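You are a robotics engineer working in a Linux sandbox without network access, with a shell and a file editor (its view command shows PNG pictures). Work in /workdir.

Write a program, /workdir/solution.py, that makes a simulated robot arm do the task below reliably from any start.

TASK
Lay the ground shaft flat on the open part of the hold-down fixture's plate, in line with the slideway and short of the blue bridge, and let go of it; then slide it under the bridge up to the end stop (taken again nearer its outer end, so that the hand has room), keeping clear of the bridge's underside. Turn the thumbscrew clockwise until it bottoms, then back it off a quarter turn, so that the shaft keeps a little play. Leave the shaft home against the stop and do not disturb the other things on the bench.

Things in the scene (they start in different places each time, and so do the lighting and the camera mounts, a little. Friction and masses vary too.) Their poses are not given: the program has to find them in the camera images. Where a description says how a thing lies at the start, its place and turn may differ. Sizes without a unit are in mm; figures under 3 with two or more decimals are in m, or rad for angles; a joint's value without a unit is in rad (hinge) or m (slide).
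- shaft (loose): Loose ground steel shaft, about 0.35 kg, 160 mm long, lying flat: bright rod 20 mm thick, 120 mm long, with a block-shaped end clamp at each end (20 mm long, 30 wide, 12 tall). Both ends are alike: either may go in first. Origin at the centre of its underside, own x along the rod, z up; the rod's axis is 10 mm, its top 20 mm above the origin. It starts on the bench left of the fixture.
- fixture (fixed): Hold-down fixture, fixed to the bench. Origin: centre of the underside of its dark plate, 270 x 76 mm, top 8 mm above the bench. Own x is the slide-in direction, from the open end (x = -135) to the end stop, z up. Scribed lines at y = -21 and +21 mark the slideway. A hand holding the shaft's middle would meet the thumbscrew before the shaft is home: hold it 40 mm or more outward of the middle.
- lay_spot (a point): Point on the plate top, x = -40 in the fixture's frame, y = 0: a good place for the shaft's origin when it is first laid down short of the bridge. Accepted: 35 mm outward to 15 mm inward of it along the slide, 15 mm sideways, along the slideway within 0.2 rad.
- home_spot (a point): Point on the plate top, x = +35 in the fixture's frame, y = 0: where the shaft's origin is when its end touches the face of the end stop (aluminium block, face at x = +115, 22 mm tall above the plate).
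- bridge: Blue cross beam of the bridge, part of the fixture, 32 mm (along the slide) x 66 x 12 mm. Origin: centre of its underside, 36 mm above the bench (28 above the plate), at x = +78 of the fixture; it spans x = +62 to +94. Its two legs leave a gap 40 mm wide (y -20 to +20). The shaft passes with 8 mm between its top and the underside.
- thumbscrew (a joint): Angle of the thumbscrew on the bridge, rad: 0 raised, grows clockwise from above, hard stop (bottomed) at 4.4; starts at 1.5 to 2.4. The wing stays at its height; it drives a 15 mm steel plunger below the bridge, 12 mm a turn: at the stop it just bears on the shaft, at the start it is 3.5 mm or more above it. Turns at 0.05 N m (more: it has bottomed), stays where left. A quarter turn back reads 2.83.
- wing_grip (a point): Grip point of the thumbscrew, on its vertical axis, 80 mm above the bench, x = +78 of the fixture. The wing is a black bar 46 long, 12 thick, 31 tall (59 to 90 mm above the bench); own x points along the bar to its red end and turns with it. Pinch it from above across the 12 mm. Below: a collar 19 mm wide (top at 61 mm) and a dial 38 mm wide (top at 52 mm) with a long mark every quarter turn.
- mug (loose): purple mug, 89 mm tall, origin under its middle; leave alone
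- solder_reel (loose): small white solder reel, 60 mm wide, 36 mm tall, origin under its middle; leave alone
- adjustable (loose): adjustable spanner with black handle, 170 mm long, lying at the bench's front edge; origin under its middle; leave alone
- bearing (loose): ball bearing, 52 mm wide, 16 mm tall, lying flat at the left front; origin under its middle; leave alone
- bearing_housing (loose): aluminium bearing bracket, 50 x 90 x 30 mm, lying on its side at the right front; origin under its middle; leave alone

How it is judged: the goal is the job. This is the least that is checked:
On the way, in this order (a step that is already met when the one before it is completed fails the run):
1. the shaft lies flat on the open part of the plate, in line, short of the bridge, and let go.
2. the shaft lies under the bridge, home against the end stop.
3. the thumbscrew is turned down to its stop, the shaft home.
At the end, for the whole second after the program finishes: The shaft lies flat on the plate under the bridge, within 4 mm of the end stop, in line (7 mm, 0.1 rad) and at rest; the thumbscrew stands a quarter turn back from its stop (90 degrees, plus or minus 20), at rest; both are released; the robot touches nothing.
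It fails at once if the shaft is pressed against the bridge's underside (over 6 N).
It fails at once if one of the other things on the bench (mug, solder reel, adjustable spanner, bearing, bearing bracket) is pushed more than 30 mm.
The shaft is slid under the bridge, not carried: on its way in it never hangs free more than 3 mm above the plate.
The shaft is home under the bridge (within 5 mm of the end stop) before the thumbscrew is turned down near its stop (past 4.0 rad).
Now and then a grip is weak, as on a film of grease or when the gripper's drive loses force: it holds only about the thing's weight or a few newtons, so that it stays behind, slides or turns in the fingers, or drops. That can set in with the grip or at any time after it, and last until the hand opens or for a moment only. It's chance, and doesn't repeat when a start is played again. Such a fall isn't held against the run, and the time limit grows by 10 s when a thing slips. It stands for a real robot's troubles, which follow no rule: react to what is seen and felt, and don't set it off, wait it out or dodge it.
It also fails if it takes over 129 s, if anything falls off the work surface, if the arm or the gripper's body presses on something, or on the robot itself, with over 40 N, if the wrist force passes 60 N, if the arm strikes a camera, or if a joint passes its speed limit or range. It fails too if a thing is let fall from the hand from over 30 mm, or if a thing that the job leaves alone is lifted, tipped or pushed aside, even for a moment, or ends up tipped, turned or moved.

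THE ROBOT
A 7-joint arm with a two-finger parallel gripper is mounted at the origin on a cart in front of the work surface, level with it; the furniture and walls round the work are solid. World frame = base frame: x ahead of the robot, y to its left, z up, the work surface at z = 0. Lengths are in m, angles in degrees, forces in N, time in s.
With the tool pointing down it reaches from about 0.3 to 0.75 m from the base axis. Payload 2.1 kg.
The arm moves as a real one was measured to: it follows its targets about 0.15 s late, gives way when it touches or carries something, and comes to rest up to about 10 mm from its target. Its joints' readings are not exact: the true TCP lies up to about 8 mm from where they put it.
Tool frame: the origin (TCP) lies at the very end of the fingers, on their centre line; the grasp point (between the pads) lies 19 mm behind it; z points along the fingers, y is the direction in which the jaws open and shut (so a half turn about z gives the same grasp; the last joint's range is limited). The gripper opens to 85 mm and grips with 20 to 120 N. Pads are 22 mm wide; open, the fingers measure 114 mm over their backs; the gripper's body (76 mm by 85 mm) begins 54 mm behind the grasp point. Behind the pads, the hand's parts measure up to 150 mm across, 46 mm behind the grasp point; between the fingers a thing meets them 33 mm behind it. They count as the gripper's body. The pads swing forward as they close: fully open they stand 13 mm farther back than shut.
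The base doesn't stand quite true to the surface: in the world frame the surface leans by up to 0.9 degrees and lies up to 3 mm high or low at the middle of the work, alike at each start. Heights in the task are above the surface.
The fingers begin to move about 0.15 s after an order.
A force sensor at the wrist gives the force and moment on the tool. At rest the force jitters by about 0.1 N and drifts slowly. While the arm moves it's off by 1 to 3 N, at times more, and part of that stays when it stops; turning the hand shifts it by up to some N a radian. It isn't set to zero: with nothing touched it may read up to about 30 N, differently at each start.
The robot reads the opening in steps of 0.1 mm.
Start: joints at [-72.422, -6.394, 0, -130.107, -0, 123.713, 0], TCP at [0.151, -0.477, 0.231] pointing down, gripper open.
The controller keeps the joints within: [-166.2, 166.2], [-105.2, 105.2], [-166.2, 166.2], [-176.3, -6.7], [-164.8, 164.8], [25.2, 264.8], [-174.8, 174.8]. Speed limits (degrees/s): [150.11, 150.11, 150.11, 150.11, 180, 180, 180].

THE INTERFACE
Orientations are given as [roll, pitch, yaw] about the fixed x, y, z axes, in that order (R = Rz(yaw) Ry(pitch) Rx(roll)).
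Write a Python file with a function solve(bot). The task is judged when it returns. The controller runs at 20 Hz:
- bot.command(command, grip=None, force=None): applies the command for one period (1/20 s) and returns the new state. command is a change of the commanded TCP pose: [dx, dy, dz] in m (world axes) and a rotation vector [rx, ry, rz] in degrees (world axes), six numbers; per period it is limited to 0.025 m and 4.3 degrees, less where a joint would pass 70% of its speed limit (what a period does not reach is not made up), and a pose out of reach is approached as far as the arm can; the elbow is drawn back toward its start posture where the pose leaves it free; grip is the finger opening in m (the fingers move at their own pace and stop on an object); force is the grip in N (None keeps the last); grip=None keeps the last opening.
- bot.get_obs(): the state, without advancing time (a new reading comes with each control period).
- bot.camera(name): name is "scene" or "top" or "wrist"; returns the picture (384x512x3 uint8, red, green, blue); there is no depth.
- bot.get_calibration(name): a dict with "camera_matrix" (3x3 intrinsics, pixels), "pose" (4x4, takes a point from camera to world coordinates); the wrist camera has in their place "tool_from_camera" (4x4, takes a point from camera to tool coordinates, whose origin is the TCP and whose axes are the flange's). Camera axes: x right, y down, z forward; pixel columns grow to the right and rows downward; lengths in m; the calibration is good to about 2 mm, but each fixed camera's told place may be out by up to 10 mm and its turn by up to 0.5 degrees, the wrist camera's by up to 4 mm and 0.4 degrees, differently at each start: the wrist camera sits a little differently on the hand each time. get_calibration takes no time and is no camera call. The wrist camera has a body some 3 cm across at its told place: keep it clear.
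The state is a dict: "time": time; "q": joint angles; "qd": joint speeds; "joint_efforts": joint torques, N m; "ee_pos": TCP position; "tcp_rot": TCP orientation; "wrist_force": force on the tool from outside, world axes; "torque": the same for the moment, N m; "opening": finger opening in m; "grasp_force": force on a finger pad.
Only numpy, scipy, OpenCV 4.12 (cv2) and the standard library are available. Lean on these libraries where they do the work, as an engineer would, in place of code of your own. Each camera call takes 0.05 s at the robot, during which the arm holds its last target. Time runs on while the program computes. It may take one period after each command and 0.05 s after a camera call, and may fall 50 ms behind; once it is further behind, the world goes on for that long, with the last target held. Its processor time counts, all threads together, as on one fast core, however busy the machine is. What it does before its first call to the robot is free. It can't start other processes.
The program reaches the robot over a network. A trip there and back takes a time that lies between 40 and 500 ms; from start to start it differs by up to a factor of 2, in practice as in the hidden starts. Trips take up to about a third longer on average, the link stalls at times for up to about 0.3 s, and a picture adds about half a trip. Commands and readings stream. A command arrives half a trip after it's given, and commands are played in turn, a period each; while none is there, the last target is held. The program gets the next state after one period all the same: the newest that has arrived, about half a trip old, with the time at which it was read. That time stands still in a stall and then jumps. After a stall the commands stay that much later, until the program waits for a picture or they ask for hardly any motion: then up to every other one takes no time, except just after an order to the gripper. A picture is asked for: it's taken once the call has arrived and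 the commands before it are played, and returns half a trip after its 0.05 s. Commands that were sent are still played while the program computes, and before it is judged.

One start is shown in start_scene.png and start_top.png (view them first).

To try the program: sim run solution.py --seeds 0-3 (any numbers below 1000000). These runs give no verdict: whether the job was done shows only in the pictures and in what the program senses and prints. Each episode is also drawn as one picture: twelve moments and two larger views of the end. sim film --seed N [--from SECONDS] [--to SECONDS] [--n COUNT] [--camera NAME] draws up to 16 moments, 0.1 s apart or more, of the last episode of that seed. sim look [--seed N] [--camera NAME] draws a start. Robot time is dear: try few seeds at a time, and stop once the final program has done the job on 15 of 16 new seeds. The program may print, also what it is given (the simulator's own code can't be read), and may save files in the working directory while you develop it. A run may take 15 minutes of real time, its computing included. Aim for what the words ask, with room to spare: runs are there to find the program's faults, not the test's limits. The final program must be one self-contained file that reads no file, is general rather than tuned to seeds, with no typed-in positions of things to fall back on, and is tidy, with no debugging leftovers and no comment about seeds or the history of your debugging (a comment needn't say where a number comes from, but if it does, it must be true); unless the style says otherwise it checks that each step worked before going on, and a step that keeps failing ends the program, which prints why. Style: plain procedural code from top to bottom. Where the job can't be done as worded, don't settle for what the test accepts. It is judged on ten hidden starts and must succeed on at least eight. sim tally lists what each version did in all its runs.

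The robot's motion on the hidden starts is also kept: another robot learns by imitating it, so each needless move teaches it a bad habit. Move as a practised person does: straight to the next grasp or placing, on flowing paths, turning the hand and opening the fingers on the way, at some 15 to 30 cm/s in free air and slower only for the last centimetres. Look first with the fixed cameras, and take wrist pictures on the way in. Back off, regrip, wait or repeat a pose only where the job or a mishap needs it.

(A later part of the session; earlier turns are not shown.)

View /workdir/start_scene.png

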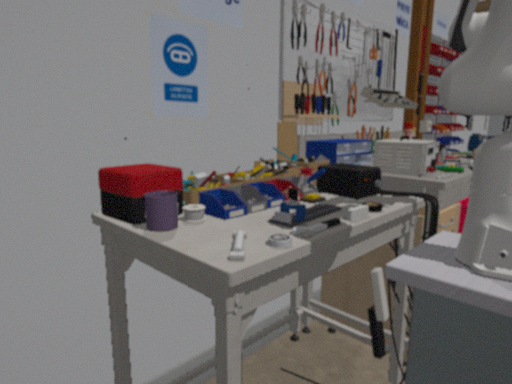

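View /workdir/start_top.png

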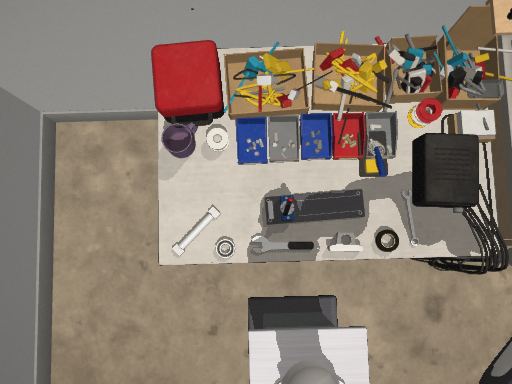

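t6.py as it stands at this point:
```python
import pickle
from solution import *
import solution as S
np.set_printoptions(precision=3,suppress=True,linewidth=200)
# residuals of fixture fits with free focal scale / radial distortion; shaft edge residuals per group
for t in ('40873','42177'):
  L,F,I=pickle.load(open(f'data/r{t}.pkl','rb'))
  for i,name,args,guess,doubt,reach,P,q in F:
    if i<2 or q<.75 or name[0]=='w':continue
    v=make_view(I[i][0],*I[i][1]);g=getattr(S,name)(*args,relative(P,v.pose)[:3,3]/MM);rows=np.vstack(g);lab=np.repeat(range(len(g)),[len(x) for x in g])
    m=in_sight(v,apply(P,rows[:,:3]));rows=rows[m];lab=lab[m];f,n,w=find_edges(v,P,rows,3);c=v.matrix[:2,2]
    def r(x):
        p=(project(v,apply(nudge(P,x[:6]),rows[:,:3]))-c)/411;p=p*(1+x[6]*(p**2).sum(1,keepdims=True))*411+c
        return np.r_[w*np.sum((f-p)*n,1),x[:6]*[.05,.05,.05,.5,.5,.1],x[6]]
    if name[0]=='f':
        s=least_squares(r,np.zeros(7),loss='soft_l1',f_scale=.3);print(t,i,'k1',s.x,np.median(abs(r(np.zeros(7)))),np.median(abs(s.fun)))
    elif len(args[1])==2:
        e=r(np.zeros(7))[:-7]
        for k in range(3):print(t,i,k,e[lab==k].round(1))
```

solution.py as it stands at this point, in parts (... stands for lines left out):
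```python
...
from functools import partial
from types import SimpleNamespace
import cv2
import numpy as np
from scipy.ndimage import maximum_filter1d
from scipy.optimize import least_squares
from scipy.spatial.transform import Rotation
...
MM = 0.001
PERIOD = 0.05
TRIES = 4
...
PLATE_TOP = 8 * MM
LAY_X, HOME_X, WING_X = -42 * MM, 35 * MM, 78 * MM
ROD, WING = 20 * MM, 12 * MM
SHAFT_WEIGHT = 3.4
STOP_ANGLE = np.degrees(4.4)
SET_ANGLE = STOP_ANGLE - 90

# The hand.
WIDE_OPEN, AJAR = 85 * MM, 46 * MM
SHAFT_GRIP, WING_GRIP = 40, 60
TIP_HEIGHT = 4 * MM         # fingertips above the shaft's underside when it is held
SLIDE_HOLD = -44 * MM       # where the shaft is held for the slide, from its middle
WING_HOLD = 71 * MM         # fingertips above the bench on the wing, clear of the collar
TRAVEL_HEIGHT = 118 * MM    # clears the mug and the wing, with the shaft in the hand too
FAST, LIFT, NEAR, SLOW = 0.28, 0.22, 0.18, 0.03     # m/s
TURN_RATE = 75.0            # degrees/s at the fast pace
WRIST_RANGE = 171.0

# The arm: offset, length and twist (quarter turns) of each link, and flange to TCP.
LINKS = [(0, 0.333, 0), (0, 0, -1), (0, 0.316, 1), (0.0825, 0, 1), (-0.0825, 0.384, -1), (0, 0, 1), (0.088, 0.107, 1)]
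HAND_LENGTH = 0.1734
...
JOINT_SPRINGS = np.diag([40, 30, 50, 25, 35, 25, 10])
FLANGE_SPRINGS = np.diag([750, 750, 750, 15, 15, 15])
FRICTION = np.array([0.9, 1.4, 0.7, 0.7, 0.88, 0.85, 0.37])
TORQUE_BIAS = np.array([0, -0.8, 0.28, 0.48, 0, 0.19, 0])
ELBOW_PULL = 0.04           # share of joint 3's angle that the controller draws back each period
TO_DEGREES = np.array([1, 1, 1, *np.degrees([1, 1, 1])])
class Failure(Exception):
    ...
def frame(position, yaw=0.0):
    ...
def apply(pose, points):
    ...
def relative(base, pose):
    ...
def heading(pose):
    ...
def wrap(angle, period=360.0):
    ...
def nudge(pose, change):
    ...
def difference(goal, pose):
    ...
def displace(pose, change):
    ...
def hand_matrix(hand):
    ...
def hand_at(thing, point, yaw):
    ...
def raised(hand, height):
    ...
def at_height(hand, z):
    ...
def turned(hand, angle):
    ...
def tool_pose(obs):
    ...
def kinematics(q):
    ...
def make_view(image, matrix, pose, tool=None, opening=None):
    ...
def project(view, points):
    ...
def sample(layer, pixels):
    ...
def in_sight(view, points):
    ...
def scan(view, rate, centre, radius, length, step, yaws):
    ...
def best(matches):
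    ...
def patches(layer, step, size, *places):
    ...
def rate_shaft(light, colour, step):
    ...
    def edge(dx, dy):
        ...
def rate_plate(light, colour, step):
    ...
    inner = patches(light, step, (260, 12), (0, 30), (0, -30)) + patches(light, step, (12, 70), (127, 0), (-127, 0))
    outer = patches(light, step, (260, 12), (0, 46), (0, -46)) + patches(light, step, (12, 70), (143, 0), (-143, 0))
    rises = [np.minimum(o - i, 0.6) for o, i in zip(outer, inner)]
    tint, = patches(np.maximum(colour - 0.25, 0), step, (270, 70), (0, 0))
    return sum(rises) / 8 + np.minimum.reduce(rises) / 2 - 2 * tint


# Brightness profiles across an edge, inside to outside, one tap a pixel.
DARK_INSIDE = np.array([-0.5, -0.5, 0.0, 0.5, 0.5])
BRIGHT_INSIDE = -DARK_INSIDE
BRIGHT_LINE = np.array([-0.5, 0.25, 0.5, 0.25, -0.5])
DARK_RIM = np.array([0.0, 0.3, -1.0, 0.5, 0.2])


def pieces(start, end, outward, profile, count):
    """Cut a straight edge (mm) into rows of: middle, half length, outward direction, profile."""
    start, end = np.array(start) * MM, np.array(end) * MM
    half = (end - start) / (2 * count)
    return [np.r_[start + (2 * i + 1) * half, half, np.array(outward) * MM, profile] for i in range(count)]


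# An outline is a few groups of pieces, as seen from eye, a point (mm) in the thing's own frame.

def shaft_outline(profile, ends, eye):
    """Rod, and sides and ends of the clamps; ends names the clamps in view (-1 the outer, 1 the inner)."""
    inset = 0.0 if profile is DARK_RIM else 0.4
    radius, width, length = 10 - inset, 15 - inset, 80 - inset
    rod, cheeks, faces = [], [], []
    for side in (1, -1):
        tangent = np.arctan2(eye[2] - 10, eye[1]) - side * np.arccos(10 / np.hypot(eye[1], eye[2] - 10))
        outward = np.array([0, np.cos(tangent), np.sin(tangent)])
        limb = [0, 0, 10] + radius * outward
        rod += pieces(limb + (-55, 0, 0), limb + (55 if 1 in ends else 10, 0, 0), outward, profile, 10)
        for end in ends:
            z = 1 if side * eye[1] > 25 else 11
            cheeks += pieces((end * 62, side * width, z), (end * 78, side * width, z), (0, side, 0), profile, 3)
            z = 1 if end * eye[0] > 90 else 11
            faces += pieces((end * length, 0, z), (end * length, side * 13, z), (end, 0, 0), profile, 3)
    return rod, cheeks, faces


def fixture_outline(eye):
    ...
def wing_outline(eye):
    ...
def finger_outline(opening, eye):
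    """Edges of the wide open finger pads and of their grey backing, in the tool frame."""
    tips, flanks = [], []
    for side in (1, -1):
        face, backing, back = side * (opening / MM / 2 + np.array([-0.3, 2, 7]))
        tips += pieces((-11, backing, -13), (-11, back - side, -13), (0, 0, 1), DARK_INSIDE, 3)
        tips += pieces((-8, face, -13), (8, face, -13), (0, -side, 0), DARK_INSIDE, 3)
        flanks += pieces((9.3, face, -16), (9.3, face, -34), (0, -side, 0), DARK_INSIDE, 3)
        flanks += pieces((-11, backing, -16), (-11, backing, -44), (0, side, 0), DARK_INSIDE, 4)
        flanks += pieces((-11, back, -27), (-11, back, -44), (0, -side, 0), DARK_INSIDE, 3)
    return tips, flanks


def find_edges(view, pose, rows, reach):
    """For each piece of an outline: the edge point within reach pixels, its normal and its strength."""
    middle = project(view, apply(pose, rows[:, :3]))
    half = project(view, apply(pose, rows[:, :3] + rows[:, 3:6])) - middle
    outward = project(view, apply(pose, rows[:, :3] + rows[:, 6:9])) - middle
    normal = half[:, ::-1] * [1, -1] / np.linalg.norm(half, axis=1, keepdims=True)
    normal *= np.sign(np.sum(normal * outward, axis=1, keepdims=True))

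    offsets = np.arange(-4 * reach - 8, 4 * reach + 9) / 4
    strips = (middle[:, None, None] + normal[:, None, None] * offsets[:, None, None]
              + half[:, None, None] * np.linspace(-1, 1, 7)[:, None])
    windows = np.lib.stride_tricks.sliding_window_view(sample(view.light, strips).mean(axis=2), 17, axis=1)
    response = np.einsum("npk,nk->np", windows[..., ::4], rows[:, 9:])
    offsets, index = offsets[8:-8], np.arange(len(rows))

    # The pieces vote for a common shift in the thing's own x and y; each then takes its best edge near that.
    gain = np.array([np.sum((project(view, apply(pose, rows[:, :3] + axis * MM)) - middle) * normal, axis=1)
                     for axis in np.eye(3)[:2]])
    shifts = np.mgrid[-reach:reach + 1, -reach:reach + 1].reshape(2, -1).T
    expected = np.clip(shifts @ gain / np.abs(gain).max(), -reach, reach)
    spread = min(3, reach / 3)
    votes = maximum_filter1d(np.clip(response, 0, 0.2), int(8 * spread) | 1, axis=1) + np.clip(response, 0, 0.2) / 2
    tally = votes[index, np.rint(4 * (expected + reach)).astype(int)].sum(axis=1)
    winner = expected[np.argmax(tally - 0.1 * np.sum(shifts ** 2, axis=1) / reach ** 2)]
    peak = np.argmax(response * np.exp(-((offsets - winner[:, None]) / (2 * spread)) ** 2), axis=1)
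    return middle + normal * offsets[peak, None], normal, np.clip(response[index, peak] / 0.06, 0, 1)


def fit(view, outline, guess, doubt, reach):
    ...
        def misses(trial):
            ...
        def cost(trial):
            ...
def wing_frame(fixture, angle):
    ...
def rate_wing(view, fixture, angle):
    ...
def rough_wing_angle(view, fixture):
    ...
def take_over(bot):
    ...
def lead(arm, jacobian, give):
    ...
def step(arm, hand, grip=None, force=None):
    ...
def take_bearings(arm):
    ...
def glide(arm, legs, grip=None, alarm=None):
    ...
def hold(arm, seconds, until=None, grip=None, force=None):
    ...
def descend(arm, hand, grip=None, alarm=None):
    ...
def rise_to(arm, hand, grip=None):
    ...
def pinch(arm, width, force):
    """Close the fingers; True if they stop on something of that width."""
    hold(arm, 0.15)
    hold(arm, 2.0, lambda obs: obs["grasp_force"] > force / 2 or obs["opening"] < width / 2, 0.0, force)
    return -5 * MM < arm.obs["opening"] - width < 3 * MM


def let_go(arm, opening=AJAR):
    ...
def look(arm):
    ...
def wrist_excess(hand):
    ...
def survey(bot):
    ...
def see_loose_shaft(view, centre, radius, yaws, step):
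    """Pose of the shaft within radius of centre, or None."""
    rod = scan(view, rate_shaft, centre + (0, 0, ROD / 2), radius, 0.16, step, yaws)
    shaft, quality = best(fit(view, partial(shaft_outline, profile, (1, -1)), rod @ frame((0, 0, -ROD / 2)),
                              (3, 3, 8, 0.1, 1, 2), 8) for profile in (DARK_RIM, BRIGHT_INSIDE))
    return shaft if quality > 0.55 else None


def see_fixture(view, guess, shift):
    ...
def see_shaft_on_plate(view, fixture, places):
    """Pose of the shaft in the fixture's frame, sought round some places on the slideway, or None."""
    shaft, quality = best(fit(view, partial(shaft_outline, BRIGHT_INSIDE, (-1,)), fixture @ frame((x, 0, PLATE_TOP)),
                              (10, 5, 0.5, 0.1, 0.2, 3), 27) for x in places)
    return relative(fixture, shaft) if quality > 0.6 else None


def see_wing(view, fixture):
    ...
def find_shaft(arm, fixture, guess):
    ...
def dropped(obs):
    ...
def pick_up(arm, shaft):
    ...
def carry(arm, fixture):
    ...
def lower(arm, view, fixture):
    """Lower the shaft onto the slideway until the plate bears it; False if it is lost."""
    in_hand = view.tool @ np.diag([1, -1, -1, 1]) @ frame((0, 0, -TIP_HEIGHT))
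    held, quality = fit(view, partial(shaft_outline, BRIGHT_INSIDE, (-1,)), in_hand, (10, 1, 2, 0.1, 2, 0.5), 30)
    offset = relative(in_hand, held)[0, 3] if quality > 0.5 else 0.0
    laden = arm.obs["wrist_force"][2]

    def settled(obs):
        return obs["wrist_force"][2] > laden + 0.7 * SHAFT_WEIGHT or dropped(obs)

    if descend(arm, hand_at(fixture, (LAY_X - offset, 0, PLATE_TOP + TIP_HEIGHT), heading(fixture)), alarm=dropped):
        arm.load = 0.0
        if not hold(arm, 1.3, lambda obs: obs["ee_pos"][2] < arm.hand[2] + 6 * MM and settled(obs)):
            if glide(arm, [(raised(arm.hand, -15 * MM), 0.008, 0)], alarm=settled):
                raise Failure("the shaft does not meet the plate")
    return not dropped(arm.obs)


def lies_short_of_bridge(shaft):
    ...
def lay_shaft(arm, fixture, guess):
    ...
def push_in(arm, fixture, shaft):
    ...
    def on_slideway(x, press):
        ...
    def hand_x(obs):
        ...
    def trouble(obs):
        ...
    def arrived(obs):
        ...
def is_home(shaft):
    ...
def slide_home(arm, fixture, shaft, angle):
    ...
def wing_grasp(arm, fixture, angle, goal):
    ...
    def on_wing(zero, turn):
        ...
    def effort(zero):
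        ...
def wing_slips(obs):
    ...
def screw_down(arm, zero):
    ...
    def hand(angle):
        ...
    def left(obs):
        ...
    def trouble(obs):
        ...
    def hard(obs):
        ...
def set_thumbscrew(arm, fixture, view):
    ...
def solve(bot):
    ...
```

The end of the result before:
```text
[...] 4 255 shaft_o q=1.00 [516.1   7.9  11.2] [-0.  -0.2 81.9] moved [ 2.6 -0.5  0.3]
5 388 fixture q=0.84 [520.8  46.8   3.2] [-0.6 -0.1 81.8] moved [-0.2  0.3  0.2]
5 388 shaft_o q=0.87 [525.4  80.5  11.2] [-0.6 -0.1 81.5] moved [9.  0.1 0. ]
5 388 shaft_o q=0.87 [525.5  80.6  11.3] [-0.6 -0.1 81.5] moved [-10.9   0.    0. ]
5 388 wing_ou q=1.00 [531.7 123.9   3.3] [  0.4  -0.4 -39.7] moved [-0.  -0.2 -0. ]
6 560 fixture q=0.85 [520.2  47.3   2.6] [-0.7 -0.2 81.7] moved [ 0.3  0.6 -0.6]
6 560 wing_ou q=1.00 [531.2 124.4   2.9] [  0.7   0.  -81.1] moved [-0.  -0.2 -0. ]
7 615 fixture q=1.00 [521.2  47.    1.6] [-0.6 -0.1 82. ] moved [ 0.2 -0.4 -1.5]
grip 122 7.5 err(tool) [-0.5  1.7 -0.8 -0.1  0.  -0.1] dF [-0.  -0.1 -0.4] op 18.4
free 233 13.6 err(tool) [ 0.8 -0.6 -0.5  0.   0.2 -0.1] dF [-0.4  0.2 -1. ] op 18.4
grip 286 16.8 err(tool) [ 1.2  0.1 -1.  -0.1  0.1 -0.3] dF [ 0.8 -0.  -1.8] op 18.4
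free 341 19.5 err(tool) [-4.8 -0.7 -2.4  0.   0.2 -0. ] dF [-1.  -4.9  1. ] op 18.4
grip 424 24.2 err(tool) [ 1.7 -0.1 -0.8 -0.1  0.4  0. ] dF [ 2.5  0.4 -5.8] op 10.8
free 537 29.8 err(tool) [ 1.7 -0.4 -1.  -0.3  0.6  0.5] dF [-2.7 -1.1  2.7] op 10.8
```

```bash
cd /workdir; python3 rep.py 88559 1 112 130 | tail -18;python3 rep.py 88559 3 283 355 | tail -24; python3 -c "
import cv2,numpy as np,pickle
L,F,I=pickle.load(open('data/r88559.pkl','rb'))
cv2.imwrite('m2.png',cv2.resize(I[2][0][40:340,130:350,::-1],None,fx=4,fy=4,interpolation=0))"
```

View /workdir/m_88559.png

View /workdir/m2.png

```text
112 7.03 [456.8 367.9   6.8   3.7] err [-0.9 -0.9  2.6  0.   0.1  0.1] F [-0.7 -0.2 -0. ] 0.00 op 46.0 0 q7 43
113 7.08 [456.8 367.9   6.8   3.7] err [-0.8 -1.   2.2 -0.   0.1  0.1] F [-0.5 -0.   0.1] 0.00 op 46.0 0 q7 43
114 7.13 [456.8 367.9   6.8   3.7] err [-0.7 -1.1  1.9 -0.   0.1  0.1] F [-0.5 -0.  -0.4] -0.00 op 46.0 0 q7 43
115 7.20 [456.8 367.9   6.8   3.7] err [-0.7 -1.2  1.5 -0.1  0.1  0.1] F [-0.6 -0.1  0. ] 0.01 op 46.0 0 q7 43
116 7.25 [456.8 367.9   6.8   3.7] err [-0.6 -1.3  1.4 -0.1  0.   0.1] F [-0.5 -0.1 -0.1] 0.01 op 46.0 0 q7 43
117 7.28 [456.8 367.9   6.8   3.7] err [-0.6 -1.3  1.2 -0.1  0.   0.1] F [-0.6 -0.  -0. ] 0.00 op 46.0 0 q7 43
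118 7.31 [456.8 367.9   6.8   3.7] err [-0.6 -1.2  1.2 -0.1  0.   0.1] F [-0.7 -0.2 -0.1] -0.01 op 46.0 0 q7 43
119 7.32 [456.8 367.9   6.8   3.7] err [-0.6 -1.2  1.1 -0.1  0.   0.1] F [-0.7 -0.  -0. ] 0.01 op 46.0 0 q7 43
120 7.41 [456.8 367.9   6.8   3.7] err [-0.7 -1.1  0.8 -0.1  0.   0.1] F [-0.6  0.  -0.1] -0.01 op 45.5 0 q7 43
121 7.48 [456.8 367.9   6.8   3.7] err [-0.7 -0.9  0.6 -0.   0.   0.1] F [-4.3  4.8  7.7] 0.07 op 35.2 5 q7 43
122 7.53 [456.8 367.9   6.8   3.7] err [-0.7  0.9  1.3  0.2 -0.1  0.1] F [-0.8  0.8  0.8] 0.00 op 27.8 1 q7 42
123 7.58 [456.8 367.9   6.8   3.7] err [-0.8  1.5  1.6  0.2 -0.1  0.1] F [-0.8  1.   0.8] 0.00 op 21.5 0 q7 42
124 7.62 [456.8 367.9   6.8   3.7] err [-0.7  1.7  2.1  0.2 -0.1  0.1] F [-0.8  0.3 -2.3] -0.00 op 18.4 40 q7 42
125 7.67 [456.8 367.9   6.9   3.7] err [-0.7  1.4  1.7  0.2 -0.1  0.1] F [-1.   0.7  0.6] 0.02 op 18.4 40 q7 42
126 7.72 [456.8 367.9   7.6   3.7] err [-0.7  1.3  1.   0.2 -0.1  0.1] F [-0.9  1.1  1.3] 0.02 op 18.4 41 q7 42
127 7.79 [456.8 367.9   9.4   3.7] err [-0.7  1.4 -0.8  0.2 -0.1  0.1] F [-0.9  1.1  1.4] 0.01 op 18.4 41 q7 42
128 7.83 [456.8 367.9  12.7   3.7] err [-0.7  1.4 -4.1  0.2 -0.1  0.1] F [-0.9  1.1  1.4] 0.01 op 18.4 41 q7 42
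129 7.88 [456.8 367.9  17.9   3.7] err [-0.6  1.4 -9.3  0.2 -0.1  0.1] F [-0.9  1.   1.6] 0.00 op 18.4 41 q7 42
285 16.79 [508.6 -59.9  14.8  82.1] err [ 0.6  0.1  1.  -0.1 -0.2  0. ] F [-0.1 -0.3 -0.9] -0.01 op 18.4 40 q7 -90
288 16.97 [508.7 -59.6  14.8  82.1] err [ 0.7 -0.3  0.9 -0.1 -0.2  0. ] F [-1.2 -0.4  1. ] -0.01 op 18.4 40 q7 -90
291 17.12 [509.1 -56.9  14.8  82.1] err [ 0.3 -2.8  0.9 -0.1 -0.2  0. ] F [-1.2 -0.5  1. ] -0.02 op 18.4 40 q7 -90
294 17.25 [509.9 -50.8  14.7  82.1] err [-0.6 -9.   1.  -0.1 -0.1  0. ] F [-1.3 -0.3  1. ] -0.01 op 18.4 40 q7 -90
297 17.43 [511.1 -42.5  14.6  82.1] err [ -1.7 -17.3   1.1  -0.1  -0.2   0. ] F [-1.3 -0.4  1. ] -0.01 op 18.4 40 q7 -90
300 17.57 [512.3 -33.8  14.5  82.1] err [ -2.8 -25.3   1.2  -0.2  -0.1   0. ] F [-1.2 -1.6  0.7] -0.02 op 18.4 40 q7 -89
303 17.73 [513.5 -25.1  14.4  82.1] err [ -3.3 -28.3   1.4  -0.2  -0.2   0.1] F [-0.2 -1.7  0.9] -0.02 op 18.4 40 q7 -89
306 17.88 [514.7 -16.3  14.3  82.1] err [ -3.4 -27.2   1.5  -0.2  -0.2   0.1] F [-1.3 -0.9  0.1] -0.02 op 18.4 40 q7 -87
309 18.02 [515.9  -7.6  14.2  82.1] err [ -3.7 -26.2   1.7  -0.1  -0.2   0.2] F [-0.8 -1.5  0.3] -0.01 op 18.4 40 q7 -86
312 18.18 [517.1   1.1  14.1  82.1] err [ -4.1 -25.9   1.8  -0.1  -0.1   0.2] F [-0.3 -1.8 -0.1] -0.02 op 18.4 40 q7 -85
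315 18.32 [518.4   9.9  14.   82.1] err [ -4.3 -27.    2.   -0.1  -0.1   0.2] F [-0.5 -0.9  0.7] -0.02 op 18.4 40 q7 -84
318 18.47 [519.4  17.4  14.   82.1] err [ -4.1 -25.8   2.   -0.1  -0.1   0.2] F [-1.1 -1.   0.2] -0.02 op 18.4 40 q7 -83
321 18.62 [520.1  22.4  14.   82.1] err [ -3.6 -22.1   2.1  -0.1  -0.1   0.2] F [-0.5 -1.1  0.3] -0.03 op 18.4 40 q7 -82
324 18.78 [520.6  25.6  14.   82.1] err [ -2.7 -15.6   2.2  -0.1  -0.1   0.2] F [-1.  -1.3  0.4] -0.01 op 18.4 40 q7 -81
327 18.90 [520.7  26.6  14.   82.1] err [ -2.  -10.5   2.2  -0.1  -0.1   0.2] F [-0.6 -1.1  0.6] -0.02 op 18.4 40 q7 -80
330 19.07 [520.7  26.4  14.1  82.1] err [-1.6 -7.5  2.1 -0.2 -0.   0.1] F [-1.5 -4.6  0.9] 0.01 op 18.4 40 q7 -80
333 19.22 [520.5  25.   14.4  82.1] err [-1.5 -6.   1.8 -0.3  0.   0.1] F [-1.8 -6.2  1. ] 0.03 op 18.4 40 q7 -79
336 19.35 [520.2  23.2  14.9  82.1] err [-1.2 -4.2  1.4 -0.4  0.1  0.1] F [-1.9 -6.5  1.1] 0.03 op 18.4 40 q7 -79
339 19.52 [520.1  22.6  15.   82.1] err [-1.1 -3.8  1.2 -0.4  0.1  0. ] F [-1.7 -6.4  1. ] 0.04 op 18.4 40 q7 -79
342 19.64 [520.1  22.6  15.   82.1] err [-1.1 -3.8  1.2 -0.4  0.1  0. ] F [-1.8 -5.5  1.1] 0.04 op 18.4 40 q7 -79
345 19.83 [520.1  22.6  15.   82.1] err [-1.1 -3.9  1.2 -0.4  0.1  0. ] F [-1.7 -2.4  1. ] 0.06 op 18.4 40 q7 -79
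348 19.96 [520.1  22.6  15.   82.1] err [-1.2 -3.9  1.2 -0.4  0.1  0. ] F [-1.7 -2.4  1.1] 0.04 op 18.4 40 q7 -79
351 20.12 [520.1  22.6  15.   82.1] err [-1.3 -3.4  1.1 -0.3  0.1  0.1] F [-0.9 -0.7 -0.2] -0.02 op 36.6 0 q7 -79
354 20.27 [520.1  22.6  18.5  82.1] err [-1.3 -3.  -2.4 -0.3  0.1  0.1] F [-0.9 -0.6  0. ] -0.02 op 46.0 0 q7 -79
```

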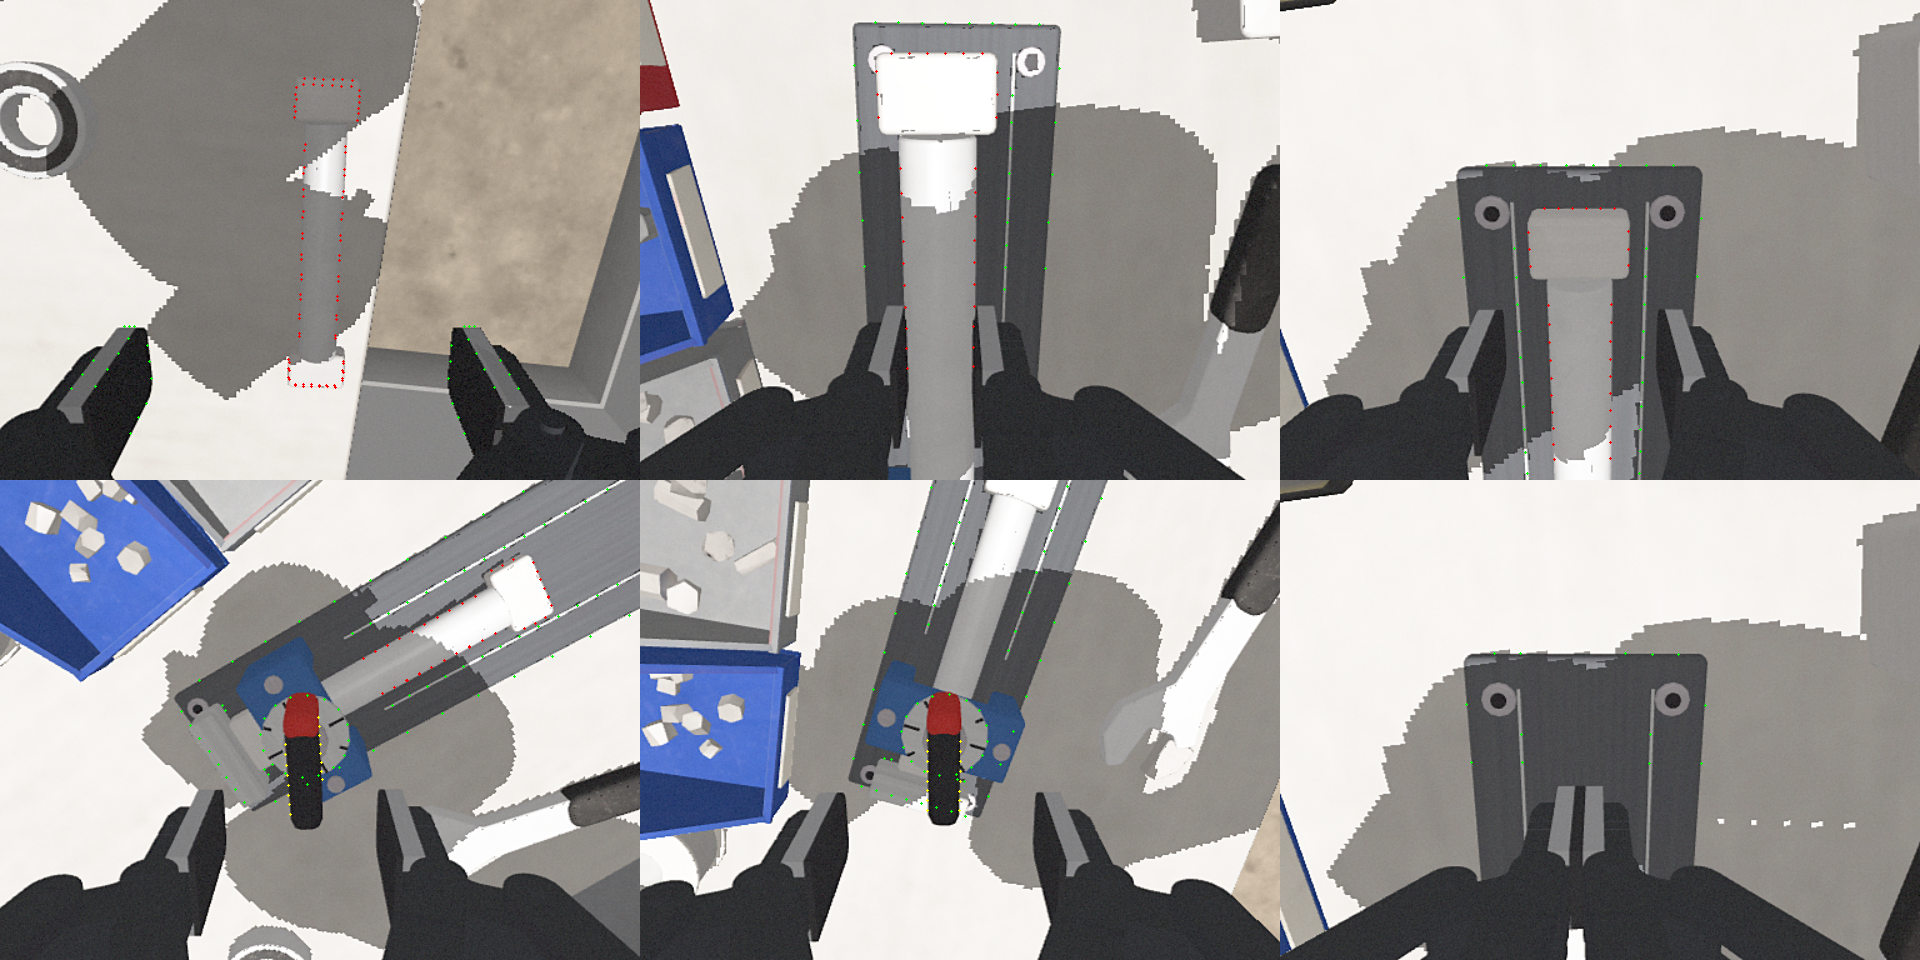

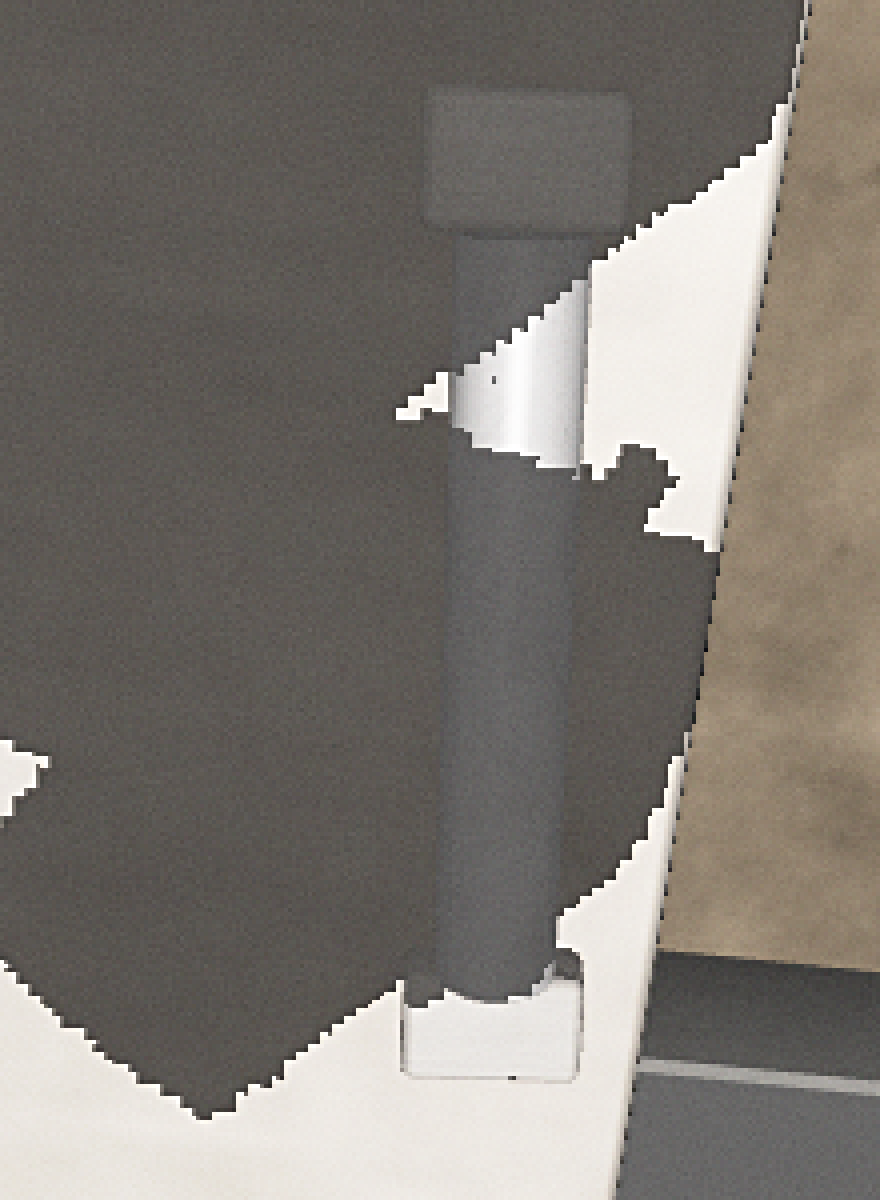

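```bash
cd /workdir; python3 - <<'E'
s=open('solution.py').read()
def r(a,b):
    global s
    assert a in s,a
    s=s.replace(a,b)
r('''# Brightness profiles across an edge, inside to outside, one tap a pixel.
DARK_INSIDE = np.array([-0.5, -0.5, 0.0, 0.5, 0.5])
BRIGHT_INSIDE = -DARK_INSIDE
BRIGHT_LINE = np.array([-0.5, 0.25, 0.5, 0.25, -0.5])
DARK_RIM = np.array([0.0, 0.3, -1.0, 0.5, 0.2])
''','''# Kinds of edge: two brightness profiles each, either of which may show; inside to outside, one tap a pixel.
DARK_INSIDE = np.array([-0.5, -0.5, 0, 0.5, 0.5] * 2)
BRIGHT_INSIDE = -DARK_INSIDE
BRIGHT_LINE = np.array([-0.5, 0.25, 0.5, 0.25, -0.5] * 2)
STEEL_RIM = np.array([0, 0.3, -1, 0.5, 0.2] + [0.3, 0.6, 0, -0.6, -0.3])
''')
r('''def pieces(start, end, outward, profile, count):
    """Cut a straight edge (mm) into rows of: middle, half length, outward direction, profile."""''','''def pieces(start, end, outward, kind, count):
    """Cut a straight edge (mm) into rows of: middle, half length, outward direction, kind."""''')
r("np.array(outward) * MM, profile]","np.array(outward) * MM, kind]")
r("def shaft_outline(profile, ends, eye)","def shaft_outline(ends, eye)")
r('''    inset = 0.0 if profile is DARK_RIM else 0.4
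    radius, width, length = 10 - inset, 15 - inset, 80 - inset
''','''    radius, width, length = 9.9, 14.9, 79.9
''')
r("outward, profile, 10)","outward, STEEL_RIM, 10)");r(", profile, 3)",", STEEL_RIM, 3)")
r("partial(shaft_outline, BRIGHT_INSIDE, (-1,))","partial(shaft_outline, (-1,))")
r('''    shaft, quality = best(fit(view, partial(shaft_outline, profile, (1, -1)), rod @ frame((0, 0, -ROD / 2)),
                              (3, 3, 8, 0.1, 1, 2), 8) for profile in (DARK_RIM, BRIGHT_INSIDE))
''','''    shaft, quality = fit(view, partial(shaft_outline, (1, -1)), rod @ frame((0, 0, -ROD / 2)), (3, 3, 8, 0.1, 0.3, 2), 9)
''')
r('''np.einsum("npk,nk->np", windows[..., ::4], rows[:, 9:])''','''(windows[..., ::4] @ rows[:, 9:].reshape(-1, 2, 5).transpose(0, 2, 1)).max(axis=2).clip(0)''')
r("np.linspace(-1, 1, 7)","np.linspace(-1, 1, 11)")
r("np.clip(response, 0, 0.2), int(8 * spread) | 1, axis=1) + np.clip(response, 0, 0.2) / 2","response.clip(0, 0.15), int(8 * spread) | 1, axis=1) + response.clip(0, 0.15) / 2")
r("np.argmax(response * np.exp(","np.argmax(np.sqrt(response) * np.exp(")
r("response[index, peak] / 0.06","response[index, peak] / 0.05")
r('''(-11, backing, -13), (-11, back - side, -13)''','''(-11, backing, -15), (-11, back - side, -15)''')
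r("(-8, face, -13), (8, face, -13)","(-8, face, -15), (8, face, -15)")
r("(9.3, face, -16), (9.3, face, -34)","(9.3, face, -18), (9.3, face, -36)")
r("(-11, backing, -16), (-11, backing, -44)","(-11, backing, -18), (-11, backing, -46)")
r("(-11, back, -27), (-11, back, -44)","(-11, back, -29), (-11, back, -46)")
r("TIP_HEIGHT = 4 *","TIP_HEIGHT = 3 *");r("WING_HOLD = 71","WING_HOLD = 69")
r('''< width / 2, 0.0, force)
''','''< width / 2, 0.0, force)
    hold(arm, 0.15)
''')
r('''something of that width."""
    hold(arm, 0.15)
''','''something of that width."""
''')
open('solution.py','w').write(s)
E
cat > t7.py <<'E'
import pickle,sys
from solution import *
np.set_printoptions(precision=1,suppress=True,linewidth=200)
for t in sys.argv[1:]:
  L,F,I=pickle.load(open(f'data/r{t}.pkl','rb'));done=set()
  for i,name,args,guess,doubt,reach,P,q in F:
    if name[0]=='w' or i<2 or (i,name) in done or name.startswith('fing'):continue
    done.add((i,name));v=make_view(I[i][0],*I[i][1])
    if name[0]=='s':
        if len(args[-1])==2:doubt,reach=(3,3,8,.1,.3,2),9
        fn=partial(shaft_outline,args[-1])
    else: fn=fixture_outline
    Q,q2=fit(v,fn,guess,doubt,reach);print(t,i,name[:5],'%.2f>%.2f'%(q,q2),Q[:3,3]*1e3,relative(P,Q)[:3,3]*1e3,'%.1f'%heading(relative(P,Q)))
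E
python3 t7.py 42177 40873 88559 72139 29751
```

```text
42177 2 shaft 1.00>1.00 [459.4 276.4   6.7] [-1.   0.2 -1.7] -0.2
42177 3 fixtu 0.79>1.00 [497.8  23.1   3.1] [ -0.7   1.  -15.3] -0.2
42177 3 shaft 1.00>1.00 [508.9 -21.5  95.5] [ 0.2 -0.1 -2.8] 0.1
40873 2 shaft 1.00>1.00 [486.5 318.2   6.2] [ 0.8  0.1 -2.4] 0.1
40873 3 fixtu 0.95>1.00 [528.3  49.9   3. ] [-0.  -0.1  0. ] -0.1
40873 3 shaft 0.79>0.79 [521.5   4.7  95.8] [ 0.2 -0.1 -2.2] -0.2
40873 4 fixtu 1.00>1.00 [528.5  51.    3.2] [ 0.  -0.  -0.1] 0.0
40873 4 shaft 1.00>1.00 [522.5   9.3  10.2] [ 0.6 -0.1 -0.9] -0.0
40873 5 fixtu 0.79>0.82 [528.2  50.2   3.1] [ 0.1 -0.   0. ] -0.0
40873 5 shaft 1.00>1.00 [535.   83.7  11. ] [ 0.1  0.1 -0.4] -0.1
40873 6 fixtu 0.83>0.91 [527.4  51.3   3.4] [ 0.1  0.  -0.1] 0.0
40873 7 fixtu 1.00>1.00 [528.7  51.    2. ] [-0.1  0.2  0.1] 0.1
88559 2 shaft 0.45>0.97 [456.7 368.1   6.7] [-2.6  0.2  3.6] -0.2
88559 3 fixtu 1.00>1.00 [521.2  26.9   2.2] [0.  0.  0.1] 0.0
88559 3 shaft 1.00>1.00 [518.8 -16.9  67.6] [ 0.3 -0.  -2.2] 0.1
88559 4 fixtu 1.00>1.00 [520.8  27.5   2.9] [ 0.   0.  -0.1] 0.0
88559 4 shaft 1.00>1.00 [514.7 -15.8  11. ] [ 0.6 -0.  -0.9] 0.0
88559 5 fixtu 0.74>0.77 [520.6  28.5   2.9] [ 0.2  0.  -0.2] 0.0
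88559 5 shaft 1.00>1.00 [525.7  62.1  11.2] [ 0.2 -0.2 -0.3] -0.2
88559 6 fixtu 0.87>0.85 [520.2  27.7   2.6] [-0.   0.  -0.1] -0.0
88559 7 fixtu 1.00>1.00 [521.6  27.8   2. ] [ 0. -0. -0.] -0.0
72139 2 shaft 1.00>1.00 [503.8 220.8   3.8] [ 0.4 -0.   0.2] -0.0
72139 3 fixtu 1.00>1.00 [499.3 -43.1   2.8] [0.  0.  0.2] 0.0
72139 3 shaft 1.00>1.00 [488.2 -83.1  67.6] [ 0.3 -0.1 -2.7] 0.0
72139 4 fixtu 1.00>1.00 [498.8 -42.    2.7] [-0.  -0.  -0.1] -0.0
72139 4 shaft 1.00>1.00 [491.2 -84.4  10.2] [-2.3  0.  -0.9] 0.1
72139 5 fixtu 0.90>0.91 [498.5 -41.6   2.9] [0.2 0.  0.1] 0.0
72139 5 shaft 1.00>0.79 [504.9  -7.9  10.6] [ 0.2  0.3 -0.2] 0.1
72139 6 fixtu 0.87>0.91 [498.1 -41.4   2.4] [ 0.3  0.  -0.1] 0.0
72139 7 fixtu 1.00>1.00 [499.2 -41.9   1.7] [-0. -0. -0.] 0.0
29751 2 shaft 1.00>1.00 [500.2 301.9   3.5] [-0.7 -0.  -1.1] -0.1
29751 3 fixtu 1.00>1.00 [521.9  46.4   3.1] [0.  0.  0.1] 0.0
29751 3 shaft 1.00>1.00 [513.2  -1.6  67.4] [ 0.1 -0.1 -2.5] 0.0
29751 4 fixtu 1.00>1.00 [521.   47.1   2.8] [ 0.  -0.  -0.2] -0.0
29751 4 shaft 1.00>1.00 [516.1   8.5  10.3] [ 0.6  0.  -0.9] 0.0
29751 5 fixtu 0.84>0.86 [520.7  46.4   3. ] [-0.4  0.  -0.2] 0.0
29751 5 shaft 0.87>1.00 [525.6  80.7  11.1] [ 0.2 -0.1 -0.1] -0.8
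29751 6 fixtu 0.85>0.89 [520.1  47.    2.6] [-0.3  0.   0. ] 0.0
29751 7 fixtu 1.00>1.00 [521.3  46.9   1.9] [-0.  -0.   0.2] -0.0
```

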